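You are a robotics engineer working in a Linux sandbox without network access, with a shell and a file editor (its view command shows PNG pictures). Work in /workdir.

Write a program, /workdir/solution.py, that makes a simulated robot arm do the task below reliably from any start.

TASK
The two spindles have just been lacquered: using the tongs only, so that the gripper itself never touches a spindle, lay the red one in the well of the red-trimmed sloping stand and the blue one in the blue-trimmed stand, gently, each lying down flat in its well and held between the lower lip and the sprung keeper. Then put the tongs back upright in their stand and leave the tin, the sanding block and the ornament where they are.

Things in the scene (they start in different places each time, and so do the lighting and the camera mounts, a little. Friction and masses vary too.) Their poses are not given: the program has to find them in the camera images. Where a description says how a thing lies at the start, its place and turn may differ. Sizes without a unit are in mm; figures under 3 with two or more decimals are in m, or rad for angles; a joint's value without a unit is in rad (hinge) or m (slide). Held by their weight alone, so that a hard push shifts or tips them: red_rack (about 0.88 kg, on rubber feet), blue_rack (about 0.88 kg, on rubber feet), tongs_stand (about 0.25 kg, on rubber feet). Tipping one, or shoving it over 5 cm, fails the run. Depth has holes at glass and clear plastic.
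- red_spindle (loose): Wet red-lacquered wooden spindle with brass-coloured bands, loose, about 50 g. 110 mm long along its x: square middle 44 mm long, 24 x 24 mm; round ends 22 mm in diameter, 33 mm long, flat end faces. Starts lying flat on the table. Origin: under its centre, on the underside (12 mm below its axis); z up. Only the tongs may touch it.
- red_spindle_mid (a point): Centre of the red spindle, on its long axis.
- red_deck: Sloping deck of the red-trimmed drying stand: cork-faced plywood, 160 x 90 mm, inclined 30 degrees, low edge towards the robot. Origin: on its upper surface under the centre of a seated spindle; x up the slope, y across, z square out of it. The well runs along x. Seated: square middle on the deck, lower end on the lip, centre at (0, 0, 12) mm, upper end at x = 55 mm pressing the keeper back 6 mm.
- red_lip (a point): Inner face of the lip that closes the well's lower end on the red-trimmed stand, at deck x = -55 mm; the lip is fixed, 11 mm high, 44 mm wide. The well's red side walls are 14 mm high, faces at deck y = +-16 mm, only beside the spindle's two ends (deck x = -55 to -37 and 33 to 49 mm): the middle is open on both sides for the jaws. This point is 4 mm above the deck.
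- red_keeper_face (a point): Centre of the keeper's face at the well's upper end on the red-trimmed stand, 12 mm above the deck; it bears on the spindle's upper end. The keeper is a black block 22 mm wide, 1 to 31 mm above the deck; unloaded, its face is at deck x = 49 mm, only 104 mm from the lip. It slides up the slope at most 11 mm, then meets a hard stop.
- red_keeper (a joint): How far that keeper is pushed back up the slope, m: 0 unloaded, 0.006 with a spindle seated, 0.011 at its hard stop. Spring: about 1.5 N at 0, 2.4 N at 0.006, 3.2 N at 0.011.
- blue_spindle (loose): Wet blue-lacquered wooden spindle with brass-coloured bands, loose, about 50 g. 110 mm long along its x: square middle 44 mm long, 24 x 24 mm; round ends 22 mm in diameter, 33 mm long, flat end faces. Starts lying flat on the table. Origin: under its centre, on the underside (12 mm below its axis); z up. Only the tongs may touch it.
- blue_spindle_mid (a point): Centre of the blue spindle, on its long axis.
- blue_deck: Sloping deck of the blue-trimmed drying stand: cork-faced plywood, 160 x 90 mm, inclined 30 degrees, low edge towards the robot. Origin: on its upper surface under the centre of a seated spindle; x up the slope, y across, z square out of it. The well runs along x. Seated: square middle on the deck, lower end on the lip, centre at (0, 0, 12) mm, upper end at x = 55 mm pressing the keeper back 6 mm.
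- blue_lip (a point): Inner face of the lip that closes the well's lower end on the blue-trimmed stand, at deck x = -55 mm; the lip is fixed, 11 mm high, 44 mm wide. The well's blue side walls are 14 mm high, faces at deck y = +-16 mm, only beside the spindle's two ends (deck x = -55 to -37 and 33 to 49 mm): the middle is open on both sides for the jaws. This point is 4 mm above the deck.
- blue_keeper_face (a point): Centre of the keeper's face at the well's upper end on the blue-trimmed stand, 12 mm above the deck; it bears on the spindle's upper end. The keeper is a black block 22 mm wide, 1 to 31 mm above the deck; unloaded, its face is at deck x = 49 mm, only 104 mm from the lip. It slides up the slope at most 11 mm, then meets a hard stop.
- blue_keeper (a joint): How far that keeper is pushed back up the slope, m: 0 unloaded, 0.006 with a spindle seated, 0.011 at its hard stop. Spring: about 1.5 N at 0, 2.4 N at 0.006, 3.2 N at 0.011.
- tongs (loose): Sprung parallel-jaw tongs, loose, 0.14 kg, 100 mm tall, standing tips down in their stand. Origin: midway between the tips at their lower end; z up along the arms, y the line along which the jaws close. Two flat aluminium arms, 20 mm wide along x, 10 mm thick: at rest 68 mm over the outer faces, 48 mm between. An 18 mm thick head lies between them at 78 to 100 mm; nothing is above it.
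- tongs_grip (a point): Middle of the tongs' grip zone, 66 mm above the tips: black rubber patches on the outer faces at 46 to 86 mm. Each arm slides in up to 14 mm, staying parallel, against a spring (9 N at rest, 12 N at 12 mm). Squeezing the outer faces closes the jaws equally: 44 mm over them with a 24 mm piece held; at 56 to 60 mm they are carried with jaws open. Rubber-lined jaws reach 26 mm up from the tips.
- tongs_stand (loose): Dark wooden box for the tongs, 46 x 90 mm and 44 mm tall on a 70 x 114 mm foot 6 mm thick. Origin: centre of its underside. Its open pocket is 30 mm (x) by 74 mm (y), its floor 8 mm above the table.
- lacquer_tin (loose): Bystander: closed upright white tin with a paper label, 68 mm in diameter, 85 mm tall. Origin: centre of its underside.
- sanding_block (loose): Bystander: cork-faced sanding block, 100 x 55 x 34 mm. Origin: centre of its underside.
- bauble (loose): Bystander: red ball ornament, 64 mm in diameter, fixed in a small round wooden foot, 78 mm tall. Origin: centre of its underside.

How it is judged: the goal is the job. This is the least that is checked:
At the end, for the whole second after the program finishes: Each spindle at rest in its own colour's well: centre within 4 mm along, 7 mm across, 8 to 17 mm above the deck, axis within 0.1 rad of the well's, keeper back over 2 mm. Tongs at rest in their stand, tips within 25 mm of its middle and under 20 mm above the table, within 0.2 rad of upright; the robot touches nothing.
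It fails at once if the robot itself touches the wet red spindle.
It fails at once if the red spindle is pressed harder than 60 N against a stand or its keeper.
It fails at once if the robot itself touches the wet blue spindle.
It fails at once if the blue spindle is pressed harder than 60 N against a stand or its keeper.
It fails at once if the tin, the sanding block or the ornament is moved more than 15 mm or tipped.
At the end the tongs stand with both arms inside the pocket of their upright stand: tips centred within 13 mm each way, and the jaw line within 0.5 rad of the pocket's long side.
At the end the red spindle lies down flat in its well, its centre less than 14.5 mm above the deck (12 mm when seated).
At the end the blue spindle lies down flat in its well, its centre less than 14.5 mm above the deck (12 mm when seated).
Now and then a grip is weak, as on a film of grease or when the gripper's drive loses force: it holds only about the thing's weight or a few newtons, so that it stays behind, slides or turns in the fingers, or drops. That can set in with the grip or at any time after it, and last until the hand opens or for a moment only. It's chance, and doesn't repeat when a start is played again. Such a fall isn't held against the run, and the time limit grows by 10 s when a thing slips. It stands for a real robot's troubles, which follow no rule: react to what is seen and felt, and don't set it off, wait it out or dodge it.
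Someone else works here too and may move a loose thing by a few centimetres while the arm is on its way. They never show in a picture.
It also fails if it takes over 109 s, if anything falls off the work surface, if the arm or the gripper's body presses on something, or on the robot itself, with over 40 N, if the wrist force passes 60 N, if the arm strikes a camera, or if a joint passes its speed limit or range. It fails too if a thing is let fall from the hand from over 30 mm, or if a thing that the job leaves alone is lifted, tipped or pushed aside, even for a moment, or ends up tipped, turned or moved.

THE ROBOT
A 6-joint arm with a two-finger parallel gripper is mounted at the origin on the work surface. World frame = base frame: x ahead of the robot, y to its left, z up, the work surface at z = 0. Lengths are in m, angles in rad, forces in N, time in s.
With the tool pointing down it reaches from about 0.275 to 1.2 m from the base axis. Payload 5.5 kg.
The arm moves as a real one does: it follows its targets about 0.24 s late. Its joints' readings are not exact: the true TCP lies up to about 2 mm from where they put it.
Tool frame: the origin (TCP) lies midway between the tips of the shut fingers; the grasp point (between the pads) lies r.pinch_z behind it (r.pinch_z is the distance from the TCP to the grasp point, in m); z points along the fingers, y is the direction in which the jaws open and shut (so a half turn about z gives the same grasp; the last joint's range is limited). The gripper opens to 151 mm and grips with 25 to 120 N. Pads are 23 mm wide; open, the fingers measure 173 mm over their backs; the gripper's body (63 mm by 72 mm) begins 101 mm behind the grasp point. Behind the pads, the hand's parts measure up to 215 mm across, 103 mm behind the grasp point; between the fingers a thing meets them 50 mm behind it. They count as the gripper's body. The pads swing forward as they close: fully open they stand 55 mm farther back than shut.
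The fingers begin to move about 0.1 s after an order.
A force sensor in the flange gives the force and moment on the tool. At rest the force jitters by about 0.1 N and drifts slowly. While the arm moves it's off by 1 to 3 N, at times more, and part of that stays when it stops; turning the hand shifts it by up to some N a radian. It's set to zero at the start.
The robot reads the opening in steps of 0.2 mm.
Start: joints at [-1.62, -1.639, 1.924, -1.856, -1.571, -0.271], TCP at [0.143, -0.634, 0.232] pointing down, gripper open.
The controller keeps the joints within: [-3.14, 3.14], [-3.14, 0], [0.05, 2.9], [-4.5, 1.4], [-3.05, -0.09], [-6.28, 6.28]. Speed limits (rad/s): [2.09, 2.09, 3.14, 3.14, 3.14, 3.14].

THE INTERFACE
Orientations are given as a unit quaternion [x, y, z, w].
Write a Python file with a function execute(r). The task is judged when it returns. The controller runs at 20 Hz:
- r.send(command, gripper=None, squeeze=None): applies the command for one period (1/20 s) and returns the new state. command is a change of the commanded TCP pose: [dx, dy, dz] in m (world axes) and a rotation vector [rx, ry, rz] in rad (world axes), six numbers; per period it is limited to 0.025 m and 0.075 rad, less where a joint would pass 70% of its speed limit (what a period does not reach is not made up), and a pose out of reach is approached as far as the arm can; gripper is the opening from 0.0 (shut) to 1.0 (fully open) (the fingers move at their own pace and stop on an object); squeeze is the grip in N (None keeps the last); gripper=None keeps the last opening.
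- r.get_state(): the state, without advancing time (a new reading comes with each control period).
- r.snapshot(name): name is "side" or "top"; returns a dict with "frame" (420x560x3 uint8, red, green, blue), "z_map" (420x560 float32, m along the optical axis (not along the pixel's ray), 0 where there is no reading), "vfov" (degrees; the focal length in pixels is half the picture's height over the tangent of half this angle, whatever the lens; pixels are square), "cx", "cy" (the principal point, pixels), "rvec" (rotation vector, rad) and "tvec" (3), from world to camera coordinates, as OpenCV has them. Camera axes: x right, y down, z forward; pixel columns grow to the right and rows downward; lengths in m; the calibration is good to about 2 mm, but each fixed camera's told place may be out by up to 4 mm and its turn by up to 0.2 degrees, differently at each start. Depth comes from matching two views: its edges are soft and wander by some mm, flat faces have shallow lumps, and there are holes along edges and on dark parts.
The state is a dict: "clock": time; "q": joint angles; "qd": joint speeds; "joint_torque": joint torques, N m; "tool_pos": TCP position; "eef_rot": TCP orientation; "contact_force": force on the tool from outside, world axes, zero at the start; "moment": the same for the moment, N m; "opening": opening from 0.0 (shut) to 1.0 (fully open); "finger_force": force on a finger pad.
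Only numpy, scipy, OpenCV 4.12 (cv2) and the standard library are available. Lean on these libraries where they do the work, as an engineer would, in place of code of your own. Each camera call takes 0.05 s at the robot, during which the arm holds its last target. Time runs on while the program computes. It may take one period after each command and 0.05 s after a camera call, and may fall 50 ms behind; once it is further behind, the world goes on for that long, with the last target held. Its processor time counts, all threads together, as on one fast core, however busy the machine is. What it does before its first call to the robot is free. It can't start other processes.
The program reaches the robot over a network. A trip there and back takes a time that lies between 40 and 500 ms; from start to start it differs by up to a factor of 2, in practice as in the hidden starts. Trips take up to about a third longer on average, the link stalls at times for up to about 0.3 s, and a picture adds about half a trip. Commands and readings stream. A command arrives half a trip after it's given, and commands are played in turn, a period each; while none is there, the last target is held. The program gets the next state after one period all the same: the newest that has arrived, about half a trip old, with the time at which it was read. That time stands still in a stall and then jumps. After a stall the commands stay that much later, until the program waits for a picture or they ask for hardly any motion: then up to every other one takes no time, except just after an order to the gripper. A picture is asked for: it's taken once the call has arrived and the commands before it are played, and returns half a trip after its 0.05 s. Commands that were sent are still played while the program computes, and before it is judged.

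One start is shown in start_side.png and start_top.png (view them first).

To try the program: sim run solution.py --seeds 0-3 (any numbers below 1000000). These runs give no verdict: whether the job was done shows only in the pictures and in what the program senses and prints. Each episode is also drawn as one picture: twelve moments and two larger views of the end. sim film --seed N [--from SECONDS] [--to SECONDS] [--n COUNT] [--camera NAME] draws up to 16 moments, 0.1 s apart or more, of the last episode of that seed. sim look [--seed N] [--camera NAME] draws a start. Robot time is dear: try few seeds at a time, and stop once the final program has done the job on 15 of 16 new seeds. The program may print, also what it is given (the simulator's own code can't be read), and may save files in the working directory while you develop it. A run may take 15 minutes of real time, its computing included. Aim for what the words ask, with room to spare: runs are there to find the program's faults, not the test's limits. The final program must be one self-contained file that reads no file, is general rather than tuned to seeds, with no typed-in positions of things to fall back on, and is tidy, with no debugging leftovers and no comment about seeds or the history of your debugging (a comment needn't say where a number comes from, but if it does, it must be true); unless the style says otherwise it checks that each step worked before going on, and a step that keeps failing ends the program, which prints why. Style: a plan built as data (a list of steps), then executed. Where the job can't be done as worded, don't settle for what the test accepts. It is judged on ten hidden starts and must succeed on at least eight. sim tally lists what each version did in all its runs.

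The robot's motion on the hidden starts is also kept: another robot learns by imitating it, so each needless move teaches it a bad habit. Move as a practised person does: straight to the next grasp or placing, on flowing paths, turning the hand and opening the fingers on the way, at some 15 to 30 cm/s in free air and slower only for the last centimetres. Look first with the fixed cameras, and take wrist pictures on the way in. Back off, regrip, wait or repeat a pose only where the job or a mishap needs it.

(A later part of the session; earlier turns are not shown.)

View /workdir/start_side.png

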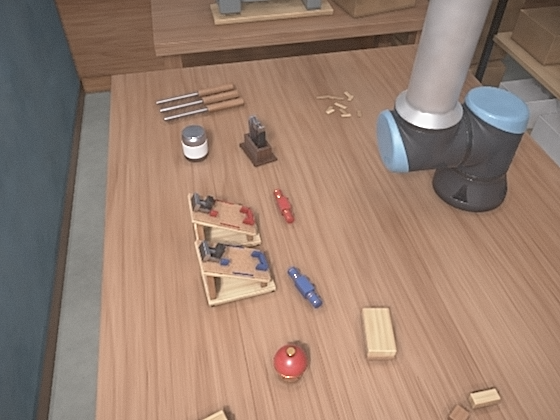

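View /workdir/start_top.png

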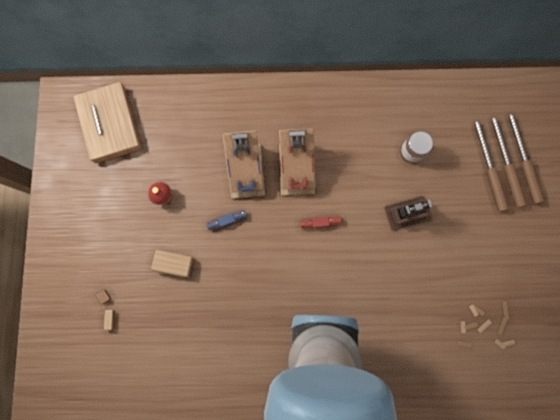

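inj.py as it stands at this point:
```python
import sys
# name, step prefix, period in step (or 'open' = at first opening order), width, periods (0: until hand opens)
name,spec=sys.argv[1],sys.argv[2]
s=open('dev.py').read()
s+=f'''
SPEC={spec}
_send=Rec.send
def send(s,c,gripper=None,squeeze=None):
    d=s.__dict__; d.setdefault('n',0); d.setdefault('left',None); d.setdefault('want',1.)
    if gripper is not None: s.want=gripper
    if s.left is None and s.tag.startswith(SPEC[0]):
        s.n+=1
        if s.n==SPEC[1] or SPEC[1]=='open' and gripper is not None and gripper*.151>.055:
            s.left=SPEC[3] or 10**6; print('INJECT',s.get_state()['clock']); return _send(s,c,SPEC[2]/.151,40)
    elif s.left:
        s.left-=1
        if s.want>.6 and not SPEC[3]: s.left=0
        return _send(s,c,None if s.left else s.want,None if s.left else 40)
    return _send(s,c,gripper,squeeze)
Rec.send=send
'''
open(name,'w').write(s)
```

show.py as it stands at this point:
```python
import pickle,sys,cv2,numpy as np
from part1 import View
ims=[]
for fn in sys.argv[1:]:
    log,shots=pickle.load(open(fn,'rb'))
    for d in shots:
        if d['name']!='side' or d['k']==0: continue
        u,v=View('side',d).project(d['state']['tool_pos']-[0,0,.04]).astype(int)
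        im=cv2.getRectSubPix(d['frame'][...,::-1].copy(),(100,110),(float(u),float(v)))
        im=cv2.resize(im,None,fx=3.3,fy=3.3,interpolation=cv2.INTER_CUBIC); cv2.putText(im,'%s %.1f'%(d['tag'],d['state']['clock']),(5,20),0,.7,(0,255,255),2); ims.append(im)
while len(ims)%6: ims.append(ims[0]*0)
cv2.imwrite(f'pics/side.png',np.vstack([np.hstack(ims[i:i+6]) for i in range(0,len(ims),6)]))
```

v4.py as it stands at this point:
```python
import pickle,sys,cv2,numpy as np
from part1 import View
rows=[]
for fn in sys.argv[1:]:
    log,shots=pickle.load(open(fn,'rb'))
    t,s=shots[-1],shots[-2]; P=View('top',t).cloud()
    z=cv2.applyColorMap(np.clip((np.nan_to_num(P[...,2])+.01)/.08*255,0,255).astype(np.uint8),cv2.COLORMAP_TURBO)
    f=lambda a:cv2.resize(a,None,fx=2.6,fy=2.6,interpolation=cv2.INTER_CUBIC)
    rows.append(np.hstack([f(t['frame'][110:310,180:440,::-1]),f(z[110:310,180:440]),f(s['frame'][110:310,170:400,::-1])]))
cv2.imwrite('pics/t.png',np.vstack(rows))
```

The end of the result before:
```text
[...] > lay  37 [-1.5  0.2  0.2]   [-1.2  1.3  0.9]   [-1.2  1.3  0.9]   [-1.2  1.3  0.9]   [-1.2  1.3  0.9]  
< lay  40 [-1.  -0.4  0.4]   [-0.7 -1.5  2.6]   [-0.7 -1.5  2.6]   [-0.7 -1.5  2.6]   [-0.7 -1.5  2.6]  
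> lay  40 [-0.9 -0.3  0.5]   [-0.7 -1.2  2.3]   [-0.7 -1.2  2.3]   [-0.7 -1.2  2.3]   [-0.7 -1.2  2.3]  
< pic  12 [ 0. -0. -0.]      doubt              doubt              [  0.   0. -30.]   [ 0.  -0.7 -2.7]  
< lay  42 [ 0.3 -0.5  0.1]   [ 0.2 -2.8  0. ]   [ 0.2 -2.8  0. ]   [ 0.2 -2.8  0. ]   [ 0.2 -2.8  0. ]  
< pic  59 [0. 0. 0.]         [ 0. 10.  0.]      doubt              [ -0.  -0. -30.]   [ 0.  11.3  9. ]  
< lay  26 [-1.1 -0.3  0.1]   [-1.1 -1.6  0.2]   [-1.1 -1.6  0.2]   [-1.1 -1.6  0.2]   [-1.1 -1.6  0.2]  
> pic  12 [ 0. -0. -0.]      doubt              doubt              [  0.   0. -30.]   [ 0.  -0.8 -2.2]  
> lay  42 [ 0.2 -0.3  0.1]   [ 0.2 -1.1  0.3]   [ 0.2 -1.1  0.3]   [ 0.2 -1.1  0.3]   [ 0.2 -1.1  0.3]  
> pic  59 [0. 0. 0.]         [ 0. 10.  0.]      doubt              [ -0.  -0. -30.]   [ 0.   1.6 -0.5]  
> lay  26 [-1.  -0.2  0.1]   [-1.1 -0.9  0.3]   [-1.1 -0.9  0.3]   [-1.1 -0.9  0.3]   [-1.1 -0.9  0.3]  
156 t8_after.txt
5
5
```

```bash
cd /workdir && cat > t13.py <<'E'
from devsol import *
import devsol,pickle,time,sys,io,contextlib,glob
np.set_printoptions(suppress=True,precision=1,linewidth=200)
class R:
    pinch_z=.018
    def get_state(s): return s.d['state']
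    def send(s,*a,**k): return s.d['state']
    def snapshot(s,n): return s.d
for fn in sorted(glob.glob('data/run_2*.pkl'))[1:]:
    log,shots=pickle.load(open(fn,'rb'))
    r=R(); r.d=shots[0]; r.snapshot=lambda n:shots[n=='side']; j=Job(r); j.survey(); del r.snapshot
    out=[]; first=j.stand
    for d in shots[2:]:
        if d['name']=='top' or d['tag'][:3] not in('tak','put') or 'table' in d['tag'] or 'spindle' in d['tag']: continue
        r.d=d; j.arm.state=d['state']; j.arm.target=j.arm.pose; j.has_tongs=d['tag'][:3]=='put'; j.just_measured=True; j.grip=np.zeros(3)
        with contextlib.redirect_stdout(io.StringIO()):
            v,h=j.look(); old=j.stand; t=time.time()
            try: j.find_stand(v,h,empty_stand_scene if j.has_tongs else full_stand_scene)
            except Mishap: out.append('lost')
        out.append('%s %-18s %.2f'%(d['tag'][:3],(j.stand-old)*[1e3,1e3,1e2],time.time()-t)); j.handled=True
    print(fn[9:20],*out[:4])
E
OMP_NUM_THREADS=1 python3 t13.py
```

```text
24952_4841. tak [-4.5 -2.5  0.5]   0.04 put [-0.2  0.  -0.1]   0.04
24963_4840. tak [ 2.4 -1.8 -1.9]   0.05 put [-0.1 -0.1  0.2]   0.03 tak [-0.8 -0.4  0.6]   0.06 put [ 0.5 -0.2 -0.1]   0.05
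24973_4843. tak [1.3 3.5 0.6]      0.04 put [-0.1 -0.2 -0.2]   0.05 tak [-0.8 -0.5  0.1]   0.06 put [ 0.6 -0.4 -0.3]   0.05
25155_8504. tak [ 2.  -1.3 -0.6]   0.06 put [ 0.8 -0.9 -0.2]   0.07
25156_8508. tak [ 3.2  3.7 -1.8]   0.03 put [-1.5 -0.1  0.5]   0.08 put [ 0.6 -0.6 -0.2]   0.05 put [ 0.6 -0.2 -0.2]   0.06
25159_8509. tak [ 0.5  4.  -0. ]   0.03 put [-0.2 -0.2 -0. ]   0.05
25167_8505. tak [ 2.2 -1.7 -0.1]   0.06
25182_10340 tak [ 3.1  8.3 -2.1]   0.05
25190_10385 tak [-2.9 -2.9 -0.1]   0.02 put [-0.3 -0.1  0.2]   0.04
26088_16122 tak [ 2.2 -1.3  0.1]   0.05
26092_16114 tak [ 3.2  4.8 -1.4]   0.02
26096_16118 tak [ 0.7  3.9 -0.2]   0.04
26129_16113 tak [ 3.2  8.4 -2.1]   0.05 put [ 0.2 -0.7  0.5]   0.05 tak [-0.2  0.5 -0.2]   0.06 put [ 0.3 -0.4 -0. ]   0.05
26298_20351 tak [ 0.7  3.9 -0.2]   0.04 put [-0.5 -0.   0.1]   0.05
26299_20339 tak [-2.9 -2.9 -0. ]   0.03 put [-0.1 -0.2  0.2]   0.03 tak [ 0.   0.2 -0. ]   0.04 put [-0.1 -0.2  0.1]   0.03
26312_20343 tak [ 3.3  3.8 -1.8]   0.03 put [-1.6 -0.7  0.5]   0.06
26320_20341 tak [ 2.1 -1.  -0.8]   0.05
26407_25478 tak [2.5 0.2 0.3]      0.02 put [-0.4 -0.6  0.2]   0.04
26408_25479 tak [-0.4  2.2 -0.4]   0.05 put [-0.4 -0.8 -0. ]   0.06
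26410_25477 tak [1.1 2.6 0.3]      0.03 put [-0.1 -0.2  0. ]   0.05
26411_25480 tak [-0.3  6.3 -0.2]   0.05 put [ 1.5 -1.1 -0.1]   0.08
26521_30375 tak [ 2.4  6.1 -2.5]   0.08 put [-1.2 -0.5  1.5]   0.07
26524_30377 tak [ 1.7 -0.2 -0.3]   0.04 put [-1.  -0.5  0.4]   0.07
26540_30371 tak [3.2 1.2 0.2]      0.07 tak [-0.1 -0.  -0.1]   0.10 put [-0.4 -0.2  0.4]   0.11 put [ 0.2 -0.1  0.1]   0.09
26545_30372 tak [4.  1.1 0.8]      0.03 put [-0.2  0.1 -0.1]   0.03 tak [ 0.  -0.3 -0.1]   0.06 put [ 0.2 -0.1 -0.1]   0.05
```

```bash
cd /workdir && sed -e 's/v,h=j.look(); old=j.stand; t=time.time()/v,h=j.look(); j.find_stand(v,h,empty_stand_scene if j.has_tongs else full_stand_scene); old=j.stand; a=np.random.rand()*7; j.stand=old+[.03*np.cos(a),.03*np.sin(a),np.random.choice([-.3,.3,0])]; t=time.time()/' -e 's/j.handled=True/j.handled=True; j.stand=old/' t13.py > t14.py; OMP_NUM_THREADS=1 python3 t14.py
```

```text
24952_4841. tak [ 0.1  0.4 -0.4]   0.07 put [-0.   0.1 -0.1]   0.06
24963_4840. tak [-0.1 -0.  -0.2]   0.08 put [ 0.2 -0.4  0.3]   0.06 tak [-0.1 -0.9  0.5]   0.08 put [-0.1 -0.5 -0.3]   0.07
24973_4843. tak [-0.1  0.1  0.1]   0.09 put [-0.2 -0.7 -0.5]   0.07 tak [-0.5 -1.7  0.2]   0.08 put [-0.  -0.7 -0.3]   0.07
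25155_8504. tak [ 0.   0.3 -0.4]   0.12 put [ 0.1 -1.6 -1. ]   0.08
25156_8508. tak [ 0.   0.1 -0. ]   0.03 put [-0.1 -0.3  0. ]   0.10 put [ 0.1 -0.9 -0.7]   0.07 put [ 0.1 -0.  -0.6]   0.08
25159_8509. tak [ 0.2 -0.2  0.1]   0.03 put [-0.1 -0.5  0.2]   0.08
25167_8505. tak [  5.3   0.7 -28.1] 0.06
25182_10340 tak [-0.  -0.1 -0.1]   0.09
25190_10385 tak [0.2 0.9 0.4]      0.03 put [-0.1 -0.3  0.1]   0.07
26088_16122 tak [-0.1 -0.2 -0.3]   0.08
26092_16114 tak [0.  0.1 0.1]      0.03
26096_16118 tak [-0.  -0.1  0.1]   0.03
26129_16113 tak [ 0.   0.3 -0.2]   0.04 put [ 0.  -1.4  0.6]   0.11 tak [-0.   0.8 -0.4]   0.10 put [-0.  -0.2  0.1]   0.07
26298_20351 tak [-0.1 -0.   0.2]   0.03 put [-0.2 -0.1  0.2]   0.04
26299_20339 tak [0.3 0.9 0.2]      0.12 put [-0.1 -0.7  0.1]   0.03 tak [0.2 1.1 0.2]      0.09 put [-0.3 -1.2  0.1]   0.07
26312_20343 tak [-0.   0.1  0.2]   0.10 put [-0.4 -1.4  0.2]   0.04
26320_20341 tak [0.1 1.3 0.7]      0.11
26407_25478 tak [ 0.3  0.8 -2.3]   0.11 put [-0.3 -4.   0.7]   0.09
26408_25479 tak [ 0.  -0.1 -0.1]   0.09 put [ 0.1 -1.   0.1]   0.07
26410_25477 tak [-0.   0.3 -0.2]   0.10 put [-0.2 -1.   0. ]   0.04
26411_25480 tak [-0.   0.1 -0.4]   0.12 put [ 0.4 -1.2  0.1]   0.07
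26521_30375 tak [-0.1 -0.2  0.3]   0.09 put [-0.1 -0.7  1. ]   0.06
26524_30377 tak [ 0.  -0.2  0. ]   0.10 put [ 0.  -1.2  0.8]   0.09
26540_30371 tak [-0.1 -0.8  0.2]   0.11 tak [-0.2  1.2 -0.2]   0.11 put [0.1 4.8 0. ]      0.10 put [ 0.2 -1.1 -0.3]   0.09
26545_30372 tak [ 0.1 -0.2  0.4]   0.04 put [-0.1  0.1 -0.1]   0.06 tak [-0.1 -1.1  0.1]   0.08 put [ 0.3 -0.1 -0.1]   0.07
```

```bash
cd /workdir && grep -h '^SPEC' i1.py i2.py i3.py i4.py; history | tail -1; ls *.py
```

```text
SPEC=('pick',25,.0695,2)
SPEC=('pick',1,.070,22)
SPEC=('lay',58,.052,5)
SPEC=('put the tongs back',25,.0695,2)
dev.py
devsol.py
dump.py
exp1.py
grab.py
i1.py
i2.py
i3.py
i4.py
inj.py
part1.py
part2.py
part3.py
plot.py
rec.py
show.py
solution.py
t1.py
t10.py
t11.py
t12.py
t13.py
t14.py
t2.py
t3.py
t4.py
t5.py
t6.py
t7.py
t8.py
t9.py
v.py
v2.py
v3.py
v4.py
vis.py
```

```bash
cd /workdir && python3 inj.py i1.py "('lay',50,.052,5)"; python3 inj.py i2.py "('pick',42,.08,0)"; (sim run i1.py --seeds 16 > o1.txt 2>&1 &  sim run i2.py --seeds 18 > o2.txt 2>&1; wait); cat o1.txt o2.txt
```

```text
seed 16: ran (75.24 s, 3.83 s of it while the program computed)
  peaks (forces smoothed over 0.04 s; joint_speed as a share of its limit): {'wrist_N': 11.04, 'joint_speed': 0.51}; upsets: ['red_spindle was moved 20 mm at 7.7 s']
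  printed:
      0.0 s: find the things
      0.4 s: take the tongs
      look [-2.3  4.  -3.5] [-3.4 -4.7  0.   0.   0.   0.   0.   0. ] 3.96
      stand 0.85 [  3.4   6.6 -54.8] [ -1.9  -1.8 -54.8]
      5.7 s: pick up the blue spindle
      look [-2.9  4.9 -4.3] [-0.8 -1.   0.   0.   0.   0.   0.   0. ] 8.42
      spindle 0.77 [1.4 8.9 2.6] [0.4 5.2 2.6]
      bite 0.041551034482758625 [-0.8  0.7  9.5]
     10.0 s: lay the blue spindle in its well
    INJECT 12.4667
      look [-1.5  4.4 -4.1] [  1.5   0.2   3.9  -2.8 -27.8   0.5   0.1  -7.8] 12.75
      rack [ 1.1  7.2 -0.6]
     13.5 s: the spindle has slipped out of the jaws
     13.5 s: measure the grip
      look [-2.2  3.8 -3.4] [-0.6  1.1  1.3 -0.9 30.4  0.   0.   0. ] 15.62
     15.6 s: put the tongs down to grip them anew
      look [-1.8  3.9 -3.5] [ 0.3 -0.2  0.6 -0.7 30.1  0.   0.   0. ] 18.13
      stand 0.86 [-0.5  0.4 20.6] [-1.7 -4.2 20.6]
     20.7 s: find the things again
      tint [0. 0.]
      tint [0. 0.]
      on rack [ -134.54   -11.63     6.89 -2856.    -363.22  -142.76]
      holds 139
      stand 0.88 [-1.4  0.  22. ] [ 0.1 -5.4 22. ]
     24.4 s: take the tongs
      look [-2.2  4.  -3.5] [-0.4  0.   0.   0.   0.   0.   0.   0. ] 28.28
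      stand 0.86 [-0.2  0.   4.4] [-1.5 -4.6  4.4]
      holds 146
      tongs [ -1.   -0.4 -26. ]
     30.0 s: pick up the blue spindle
      look [-1.4  4.1 -3.9] [ 0.8 -0.5  0.   0.  -0.   0.   0.   0. ] 33.08
      bite 0.04191551724137932 [-1.5  0.8  4.5]
     34.5 s: lay the blue spindle in its well
      look [-0.9  3.6 -3.5] [  0.6   0.6   1.5   0.1 -14.1  -1.9   0.5 -14.5] 36.44
      rack [ 0.7 -0.4 -0.6]
      touch -6.2 0.7 [ 0.54 -0.   27.  ] 0.35
      landed True [ 0.4   0.1  10.54] 4.0 [-2.01  0.03  4.24]
     41.3 s: pick up the red spindle
      look [-1.4  4.1 -3.9] [ -0.6  -0.5   1.5   0.1 -14.1   0.    0.    0. ] 43.38
     43.4 s: the red spindle is not where it was
     43.4 s: find the things again
      tint [0. 0.]
      tint [1.   0.92]
      seat blue [-0.4 -1.6 -3.7]
      stand 0.83 [ 1.2  0.2 10.3] [-2.8 -3.5 10.3]
     48.3 s: pick up the red spindle
      look [-1.5  4.1 -3.9] [ -0.1   0.    1.5   0.1 -14.1   0.    0.    0. ] 53.17
     53.2 s: the red spindle is not where it was
     53.2 s: find the things again
      tint [0. 0.]
      tint [1.   0.92]
      seat blue [-0.3 -1.6 -3.3]
      stand 0.84 [ 0.1 -0.1 -0.3] [-1.2 -4.7 -0.3]
     57.8 s: pick up the red spindle
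      look [-1.6  4.1 -3.8] [ -0.    0.1   1.5   0.1 -14.1   0.    0.    0. ] 62.77
     62.8 s: the red spindle is not where it was
     62.8 s: find the things again
      tint [0. 0.]
      tint [1.   0.92]
      seat blue [-0.2 -1.4 -3.7]
      stand 0.84 [ 0.  -0.1 -0.8] [-1.2 -4.7 -0.8]
     67.4 s: pick up the red spindle
      look [-1.6  4.1 -3.8] [ -0.1  -0.1   1.5   0.1 -14.1   0.    0.    0. ] 72.28
     72.3 s: the red spindle is not where it was
    stopped: 'pick up the red spindle' failed 4 times, at last because the red spindle is not where it was
    saved data/run_27416_4097.pkl
seed 16 drawn, picture: /workdir/pics/film_36_16.png
1 run
seed 18: ran (87.74 s, 7.23 s of it while the program computed)
  peaks (forces smoothed over 0.04 s; joint_speed as a share of its limit): {'wrist_N': 10.6, 'joint_speed': 0.45}; upsets: ['red_spindle was moved 35 mm at 7.7 s']
  printed:
      0.0 s: find the things
      0.5 s: take the tongs
      look [ 1.6 -2.4  2.1] [2.1 3.  0.  0.  0.  0.  0.  0. ] 4.58
      stand 0.72 [ 1.3 -2.5  3.1] [-1.5 -1.9  3.1]
      6.2 s: pick up the red spindle
    INJECT 8.2917
      9.0 s: the tongs seem to have shifted in the fingers
      9.0 s: measure the grip
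      look [ 0.4 -2.9  2.9] [  -1.1    1.    -0.2  -36.3 -849.7    0.     0.     0. ] 10.95
     10.9 s: put the tongs down to grip them anew
      look [-0.2 -2.8  2.8] [  -0.6   -0.     0.8  -36.3 -854.9    0.     0.     0. ] 14.18
      stand 0.76 [-1.6 -0.4  0.3] [ -4.3   0.2 300.3]
     18.9 s: the tongs do not reach the floor of their pocket
     18.9 s: measure the grip
      look [ 0.2 -2.6  2.6] [   0.3   -0.3   -0.2  -36.1 -854.8    0.     0.     0. ] 21.68
     21.7 s: put the tongs down to grip them anew
      look [-0.3 -2.7  2.8] [  -0.5    0.2    1.6  -36.1 -859.7    0.     0.     0. ] 24.6
      stand 0.75 [-0.4 -0.1  1.3] [ -3.1   0.5 301.3]
     29.3 s: the tongs do not reach the floor of their pocket
     29.3 s: measure the grip
      look [ 0.7 -2.6  2.5] [   0.9   -0.4    0.4  -14.8 -812.8    0.     0.     0. ] 32.15
     32.1 s: put the tongs down to grip them anew
      look [-0.3 -2.8  2.9] [  -0.9    0.5    1.9  -14.8 -821.6    0.     0.     0. ] 35.12
      stand 0.75 [-0.1 -0.2 -0.3] [ -2.8   0.4 299.7]
     37.8 s: take the tongs
      look [ 1.2 -2.7  2.5] [ 1.5 -0.5  0.   0.   0.   0.   0.   0. ] 40.67
      stand 0.65 [ 0.9 -0.3  1.4] [-1.8  0.3  1.4]
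      holds 3
     40.7 s: the tongs are not in their stand
     40.7 s: find the things again
      tint [0. 0.]
      tint [0. 0.]
      holds 0
      holds 0
      stand 0.75 [ 0.1  0.2 -2.9] [-0.7 -4.2 -2.9]
      grey [[90.0, 0.73, 0.2], [287.0, 0.52, 0.06], [55.0, 0.54, -0.2]]
      loose [(-488, 'upright'), (-486, 'upright'), (-1168, 'flat'), (-1038, 'flat'), (-1240, 'on edge'), (-1474, 'on edge'), (-22, 'upright'), (-26, 'upright'), (-264, 'flat'), (-537, 'flat'), (426, 'on edge'), (-28, 'on edge')]
     44.5 s: stand the fallen tongs up
      right [ 0.5   0.06  0.05 -2.93 -0.79  0.  ] [0.44 0.05 2.62] 0.05695258373721264
     69.8 s: take the tongs from the table
      look [ 1.7 -2.5  2.2] [ 0.4 -0.4  0.   0.   0.   0.   0.   0. ] 73.64
      holds 27
     73.6 s: the tongs are not standing where they were
     73.6 s: find the things again
      tint [0. 0.]
      tint [0. 0.]
      holds 0
      holds 0
      stand 0.75 [ 0.5  0.4 -1. ] [-0.3 -4.  -1. ]
      grey [[99.0, 0.37, -0.07]]
      loose [(-297, 'upright'), (-298, 'upright'), (-816, 'flat'), (-830, 'flat'), (-685, 'on edge'), (-731, 'on edge')]
      holds 67
     77.9 s: the tongs are not seen resting on the table
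     77.9 s: find the things again
      tint [0. 0.]
      tint [0. 0.]
      holds 0
      holds 0
      stand 0.75 [ 0.1  0.2 -1.6] [-0.7 -4.2 -1.6]
      grey [[93.0, 0.73, 0.2], [58.0, 0.54, -0.2], [108.0, 0.37, -0.08]]
      loose [(-476, 'upright'), (-470, 'upright'), (-1164, 'flat'), (-1036, 'flat'), (-1237, 'on edge'), (-1476, 'on edge'), (-350, 'upright'), (-351, 'upright'), (-805, 'flat'), (-762, 'flat'), (-809, 'on edge'), (-767, 'on edge')]
      holds 58
     79.5 s: the tongs are not seen resting on the table
     79.5 s: find the things again
      tint [0. 0.]
      tint [0. 0.]
      holds 0
      holds 0
      stand 0.77 [0.2 0.2 1.9] [-0.7 -4.2  1.9]
      grey [[53.0, 0.54, -0.19], [131.0, 0.35, -0.11]]
      loose [(-353, 'upright'), (-353, 'upright'), (-821, 'flat'), (-1007, 'flat'), (-676, 'on edge'), (-729, 'on edge'), (-309, 'upright'), (-309, 'upright'), (-629, 'flat'), (-624, 'flat'), (-847, 'on edge'), (-816, 'on edge')]
      holds 84
     81.4 s: the tongs are not seen resting on the table
     81.4 s: find the things again
      tint [0. 0.]
      tint [0. 0.]
      holds 0
      holds 0
      stand 0.77 [0.1 0.1 1.1] [-0.8 -4.3  1.1]
      grey [[48.0, 0.53, -0.2], [169.0, 0.34, -0.13]]
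      loose [(-353, 'upright'), (-358, 'upright'), (-818, 'flat'), (-1005, 'flat'), (-677, 'on edge'), (-782, 'on edge'), (33, 'upright'), (34, 'upright'), (-467, 'flat'), (-544, 'flat'), (-85, 'on edge'), (-7, 'on edge')]
      holds 62
     83.4 s: the tongs are not seen resting on the table
    stopped: 'find the things again' failed 4 times, at last because the tongs are not seen resting on the table
    saved data/run_27424_4095.pkl
seed 18 drawn, picture: /workdir/pics/film_35_18.png
1 run
```

```bash
cd /workdir && python3 show.py data/run_27416_4097.pkl; cp pics/side.png pics/side16.png; python3 show.py data/run_27424_4095.pkl; python3 v4.py data/run_27424_4095.pkl
```

View /workdir/pics/side16.png

View /workdir/pics/t.png

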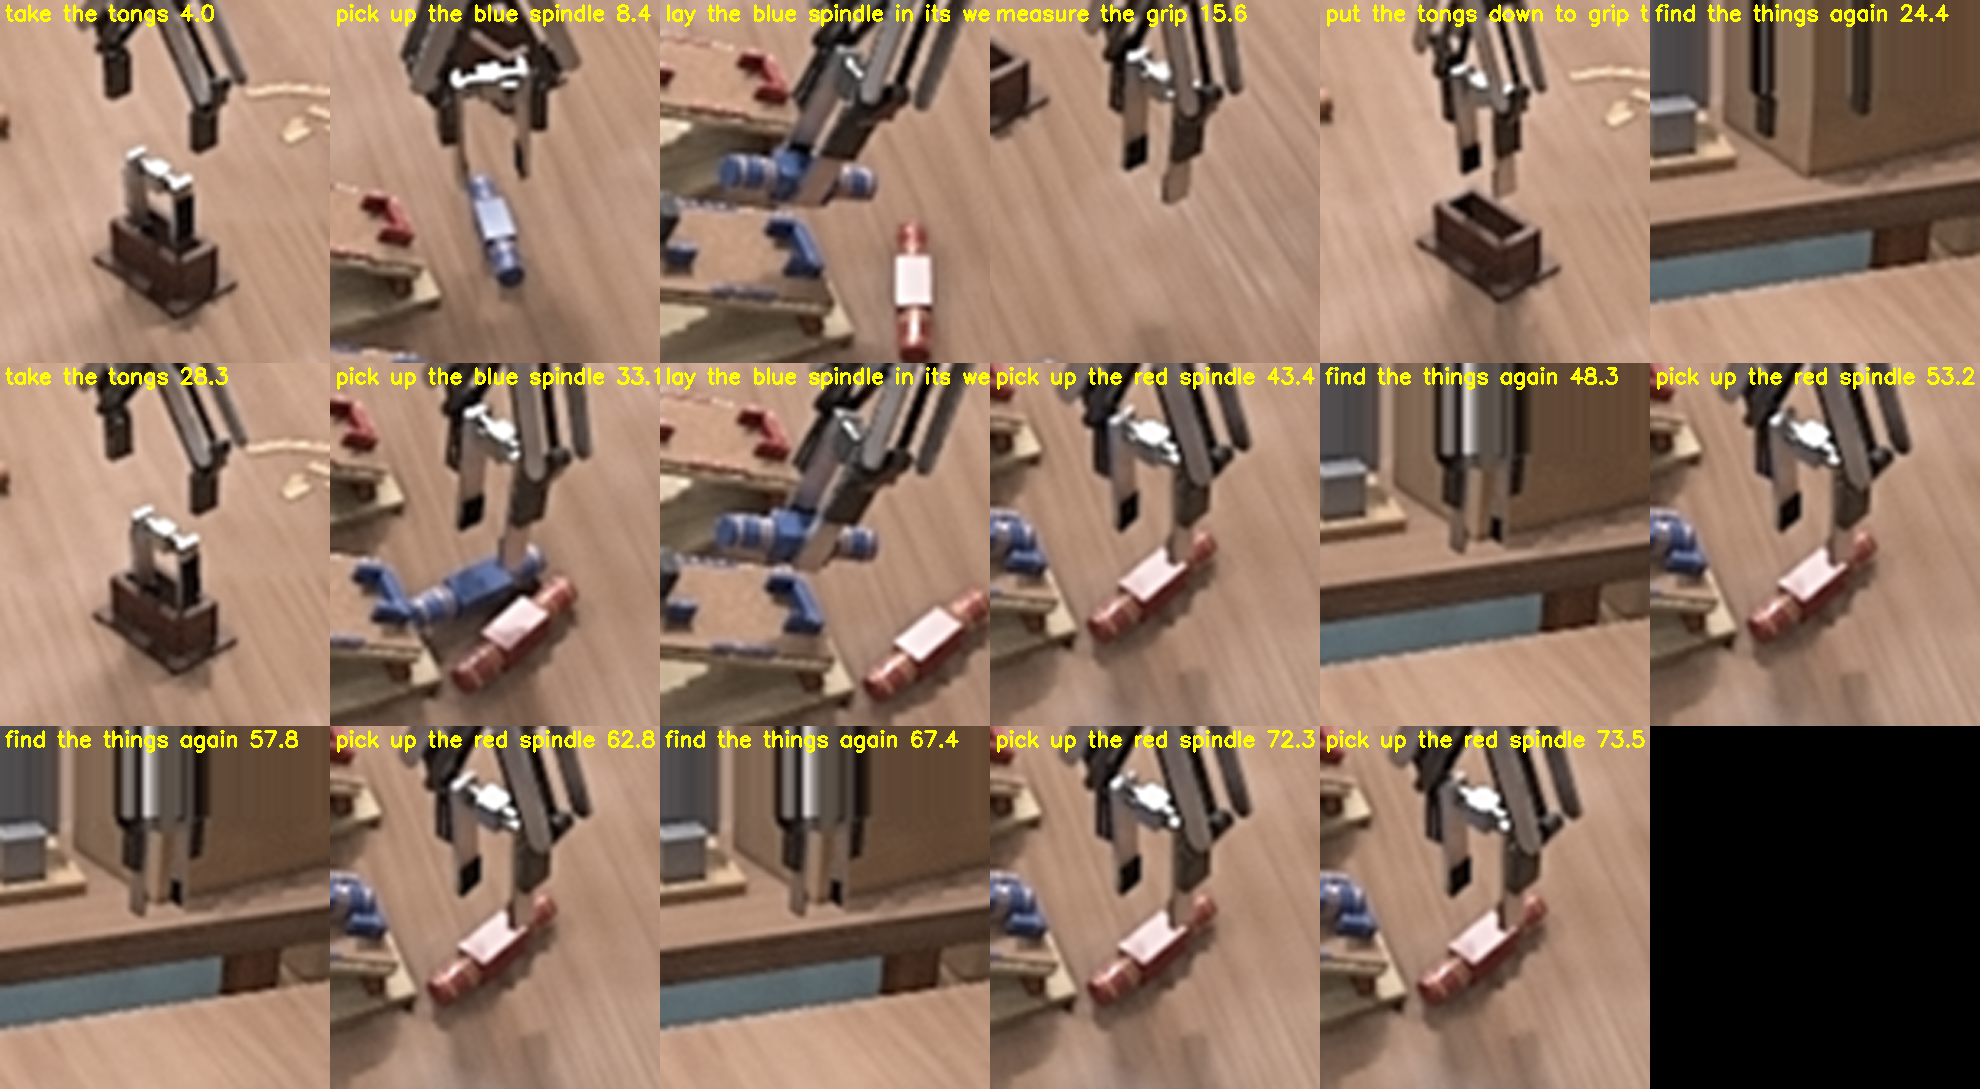

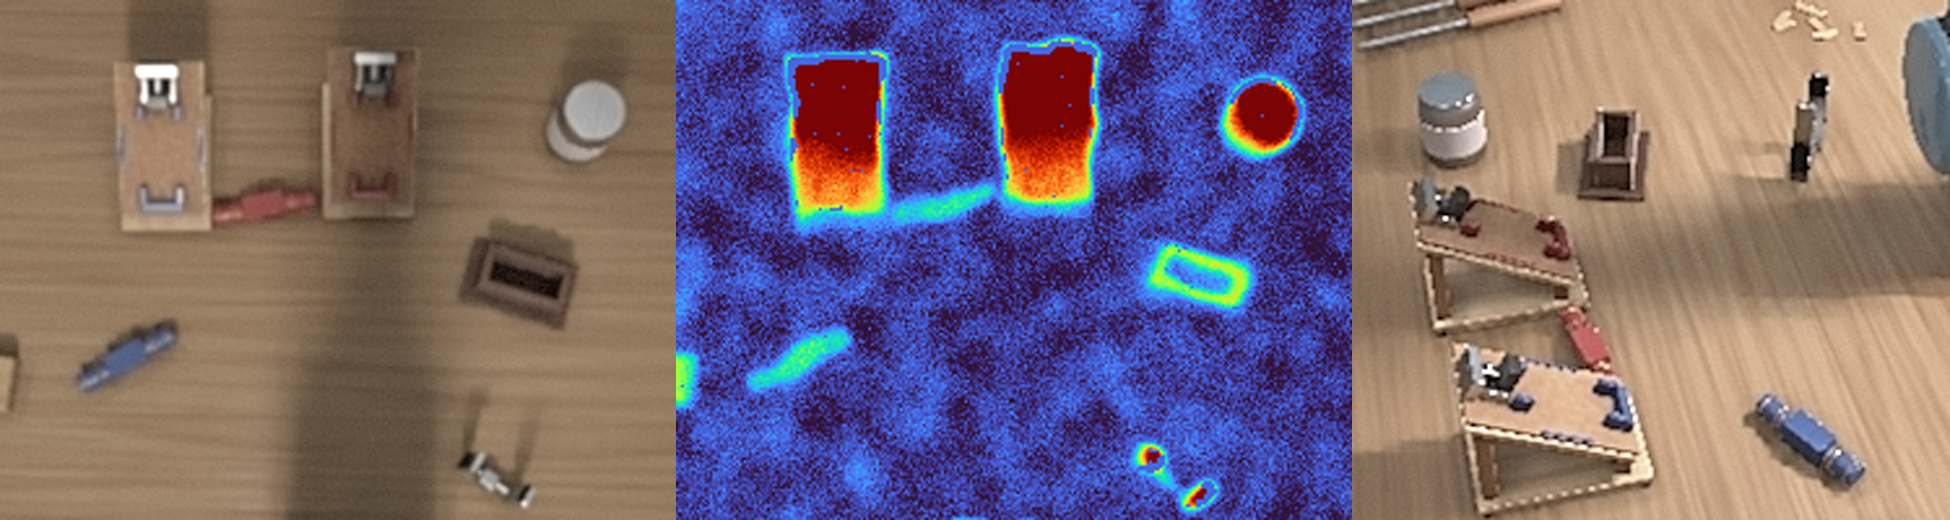

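```bash
cd /workdir && cat > t15.py <<'E'
from devsol import *
import pickle,sys,glob
np.set_printoptions(suppress=True,precision=0,linewidth=200)
ims=[]
for fn,idx in [('data/run_27416_4097.pkl',[3,10,11,12]),('data/run_26524_30377.pkl',[3,5])]:
    log,shots=pickle.load(open(fn,'rb'))
    for i in idx:
        d=shots[i]; v=View('side',d); col='red' if 'red' in d['tag'] else 'blue'
        u,w=v.project(d['state']['tool_pos']*[1,1,0]+[0,0,.03]).astype(int)
        a=v.image[w-45:w+45,u-45:u+45]; t=tint(a,col)
        print(d['tag'],a[50:64:3,45].tolist(),np.median(a,(0,1)))
        ims.append(cv2.resize(np.vstack([a,np.dstack([t]*3)*255]).astype(np.uint8)[...,::-1],None,fx=3.5,fy=3.5))
cv2.imwrite('pics/t.png',np.hstack(ims))
E
OMP_NUM_THREADS=1 python3 t15.py; sim film --seed 18 --from 44 --to 74 --n 12
```

View /workdir/pics/t.png

```text
pick up the blue spindle [[215.89990234375, 221.0905303955078, 241.82044982910156], [167.61822509765625, 168.203125, 187.60791015625], [144.77462768554688, 141.76266479492188, 163.1073760986328], [94.47834014892578, 95.80875396728516, 124.54131317138672], [106.80400848388672, 102.81361389160156, 122.03636169433594]] [173. 139. 118.]
pick up the blue spindle [[67.29810333251953, 72.74169158935547, 97.46163940429688], [39.248191833496094, 33.33074951171875, 38.9129753112793], [33.817405700683594, 21.066452026367188, 19.63267707824707], [165.79525756835938, 150.74537658691406, 149.4678497314453], [235.548095703125, 207.10104370117188, 207.64512634277344]] [156. 128. 111.]
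lay the blue spindle in its well [[177.09738159179688, 148.1982879638672, 127.91677856445312], [159.2493133544922, 131.75428771972656, 111.7204818725586], [127.62324523925781, 104.18724822998047, 82.52154541015625], [194.2882843017578, 172.71780395507812, 148.3602294921875], [211.69911193847656, 189.49664306640625, 164.24264526367188]] [135. 113. 103.]
pick up the red spindle [[235.7468719482422, 214.42506408691406, 214.15635681152344], [90.07097625732422, 47.09605026245117, 44.32925796508789], [71.41743469238281, 32.7747917175293, 27.31785774230957], [82.382080078125, 56.14708709716797, 47.50171661376953], [90.73648834228516, 67.75938415527344, 55.43782424926758]] [170. 136. 116.]
pick up the blue spindle [[74.43584442138672, 89.29403686523438, 124.84457397460938], [89.64291381835938, 93.83563232421875, 119.0050048828125], [170.99278259277344, 169.75599670410156, 194.12039184570312], [138.83319091796875, 143.1128387451172, 176.3112335205078], [167.1489715576172, 165.37374877929688, 188.8592071533203]] [178. 140. 116.]
pick up the red spindle [[170.37969970703125, 90.12446594238281, 90.72440338134766], [141.89718627929688, 72.83079528808594, 72.43807220458984], [116.0163803100586, 57.43362045288086, 52.93397903442383], [118.65422058105469, 65.75198364257812, 55.35157012939453], [108.75054168701172, 67.03023529052734, 52.402164459228516]] [181. 141. 116.]
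picture: /workdir/pics/part_1_18.png
```

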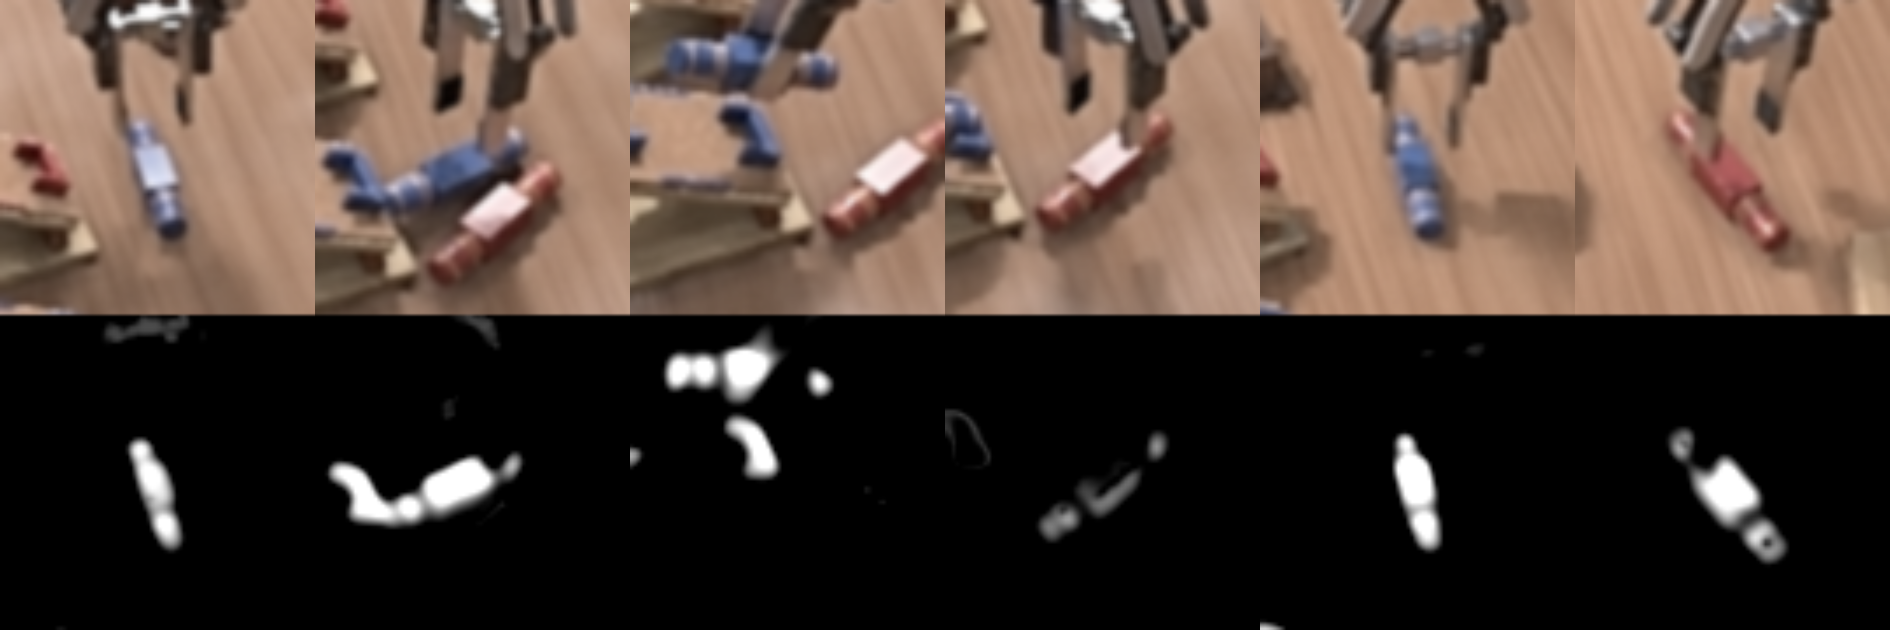

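```bash
cd /workdir && time sim look --seed 20; ls pics | head -80 | tr '\n' ' '; sim look --help | head -20
```

View /workdir/pics/part_1_18.png

```text
picture: /workdir/pics/look_5.png
film_12_1.png film_12_2.png film_12_3.png film_18_4.png film_18_5.png film_18_6.png film_18_7.png film_18_8.png film_18_9.png film_19_6.png film_20_8.png film_21_7.png film_22_5.png film_23_5.png film_24_9.png film_25_6.png film_26_7.png film_30_10.png film_30_11.png film_30_12.png film_30_13.png film_31_15.png film_32_14.png film_33_17.png film_34_16.png film_35_18.png film_36_16.png film_9_0.png look_1.png look_2.png look_3.png look_5.png part_0_16.png part_1_18.png side.png side16.png t.png t2.png top.png usage: sim look [-h] [--seed SEED] [--camera CAMERA]

options:
  -h, --help       show this help message and exit
  --seed SEED
  --camera CAMERA

real	0m1.548s
user	0m0.024s
sys	0m0.009s
```

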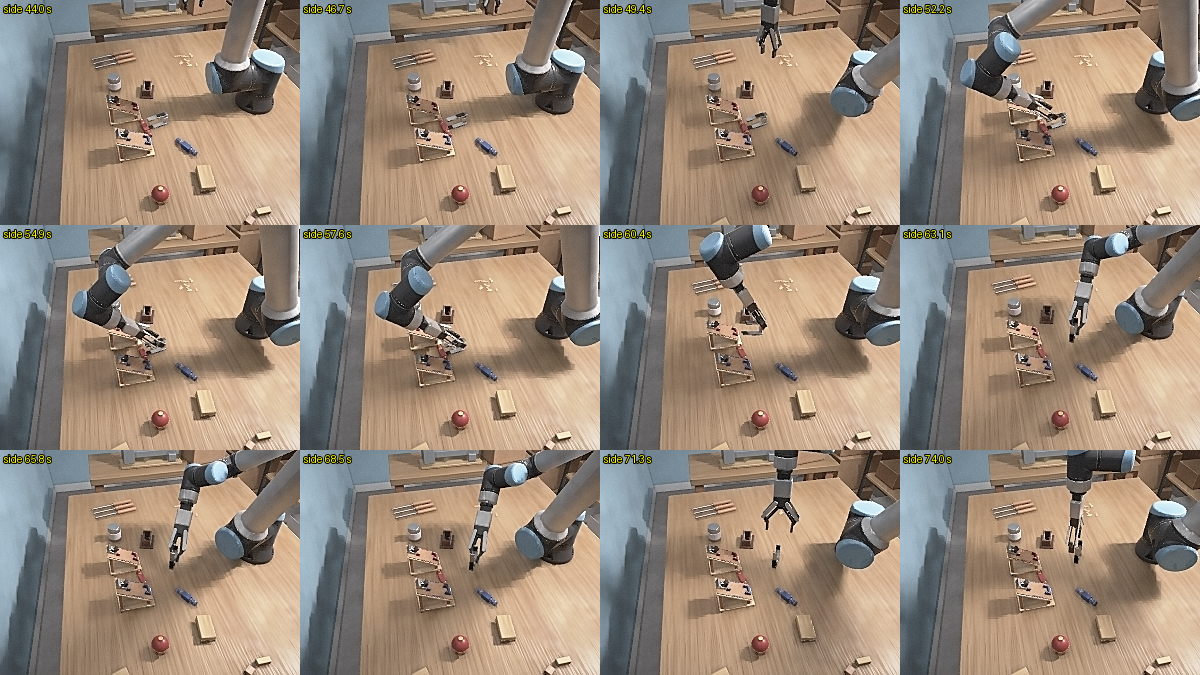

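```bash
cd /workdir && mkdir -p looks && for s in $(seq 20 59); do for c in top side; do f=$(sim look --seed $s --camera $c | sed 's/picture: //'); mv $f looks/${c}_$s.png; done; done; python3 -c "
import cv2; print(cv2.imread('looks/top_20.png').shape)"; cat > t16.py <<'E'
from devsol import *
import sys
for cam,win in (('top',np.s_[90:290,150:410]),('side',np.s_[120:350,170:400])):
    ims=[]
    for s in range(20,60):
        im=cv2.imread(f'looks/{cam}_{s}.png')[win]; ims.append(cv2.resize(im,(240,200)))
    cv2.imwrite(f'pics/all_{cam}.png',np.vstack([np.hstack(ims[i:i+8]) for i in range(0,40,8)]))
E
python3 t16.py
```

View /workdir/pics/all_top.png

View /workdir/pics/all_side.png

```text
(420, 560, 3)
```

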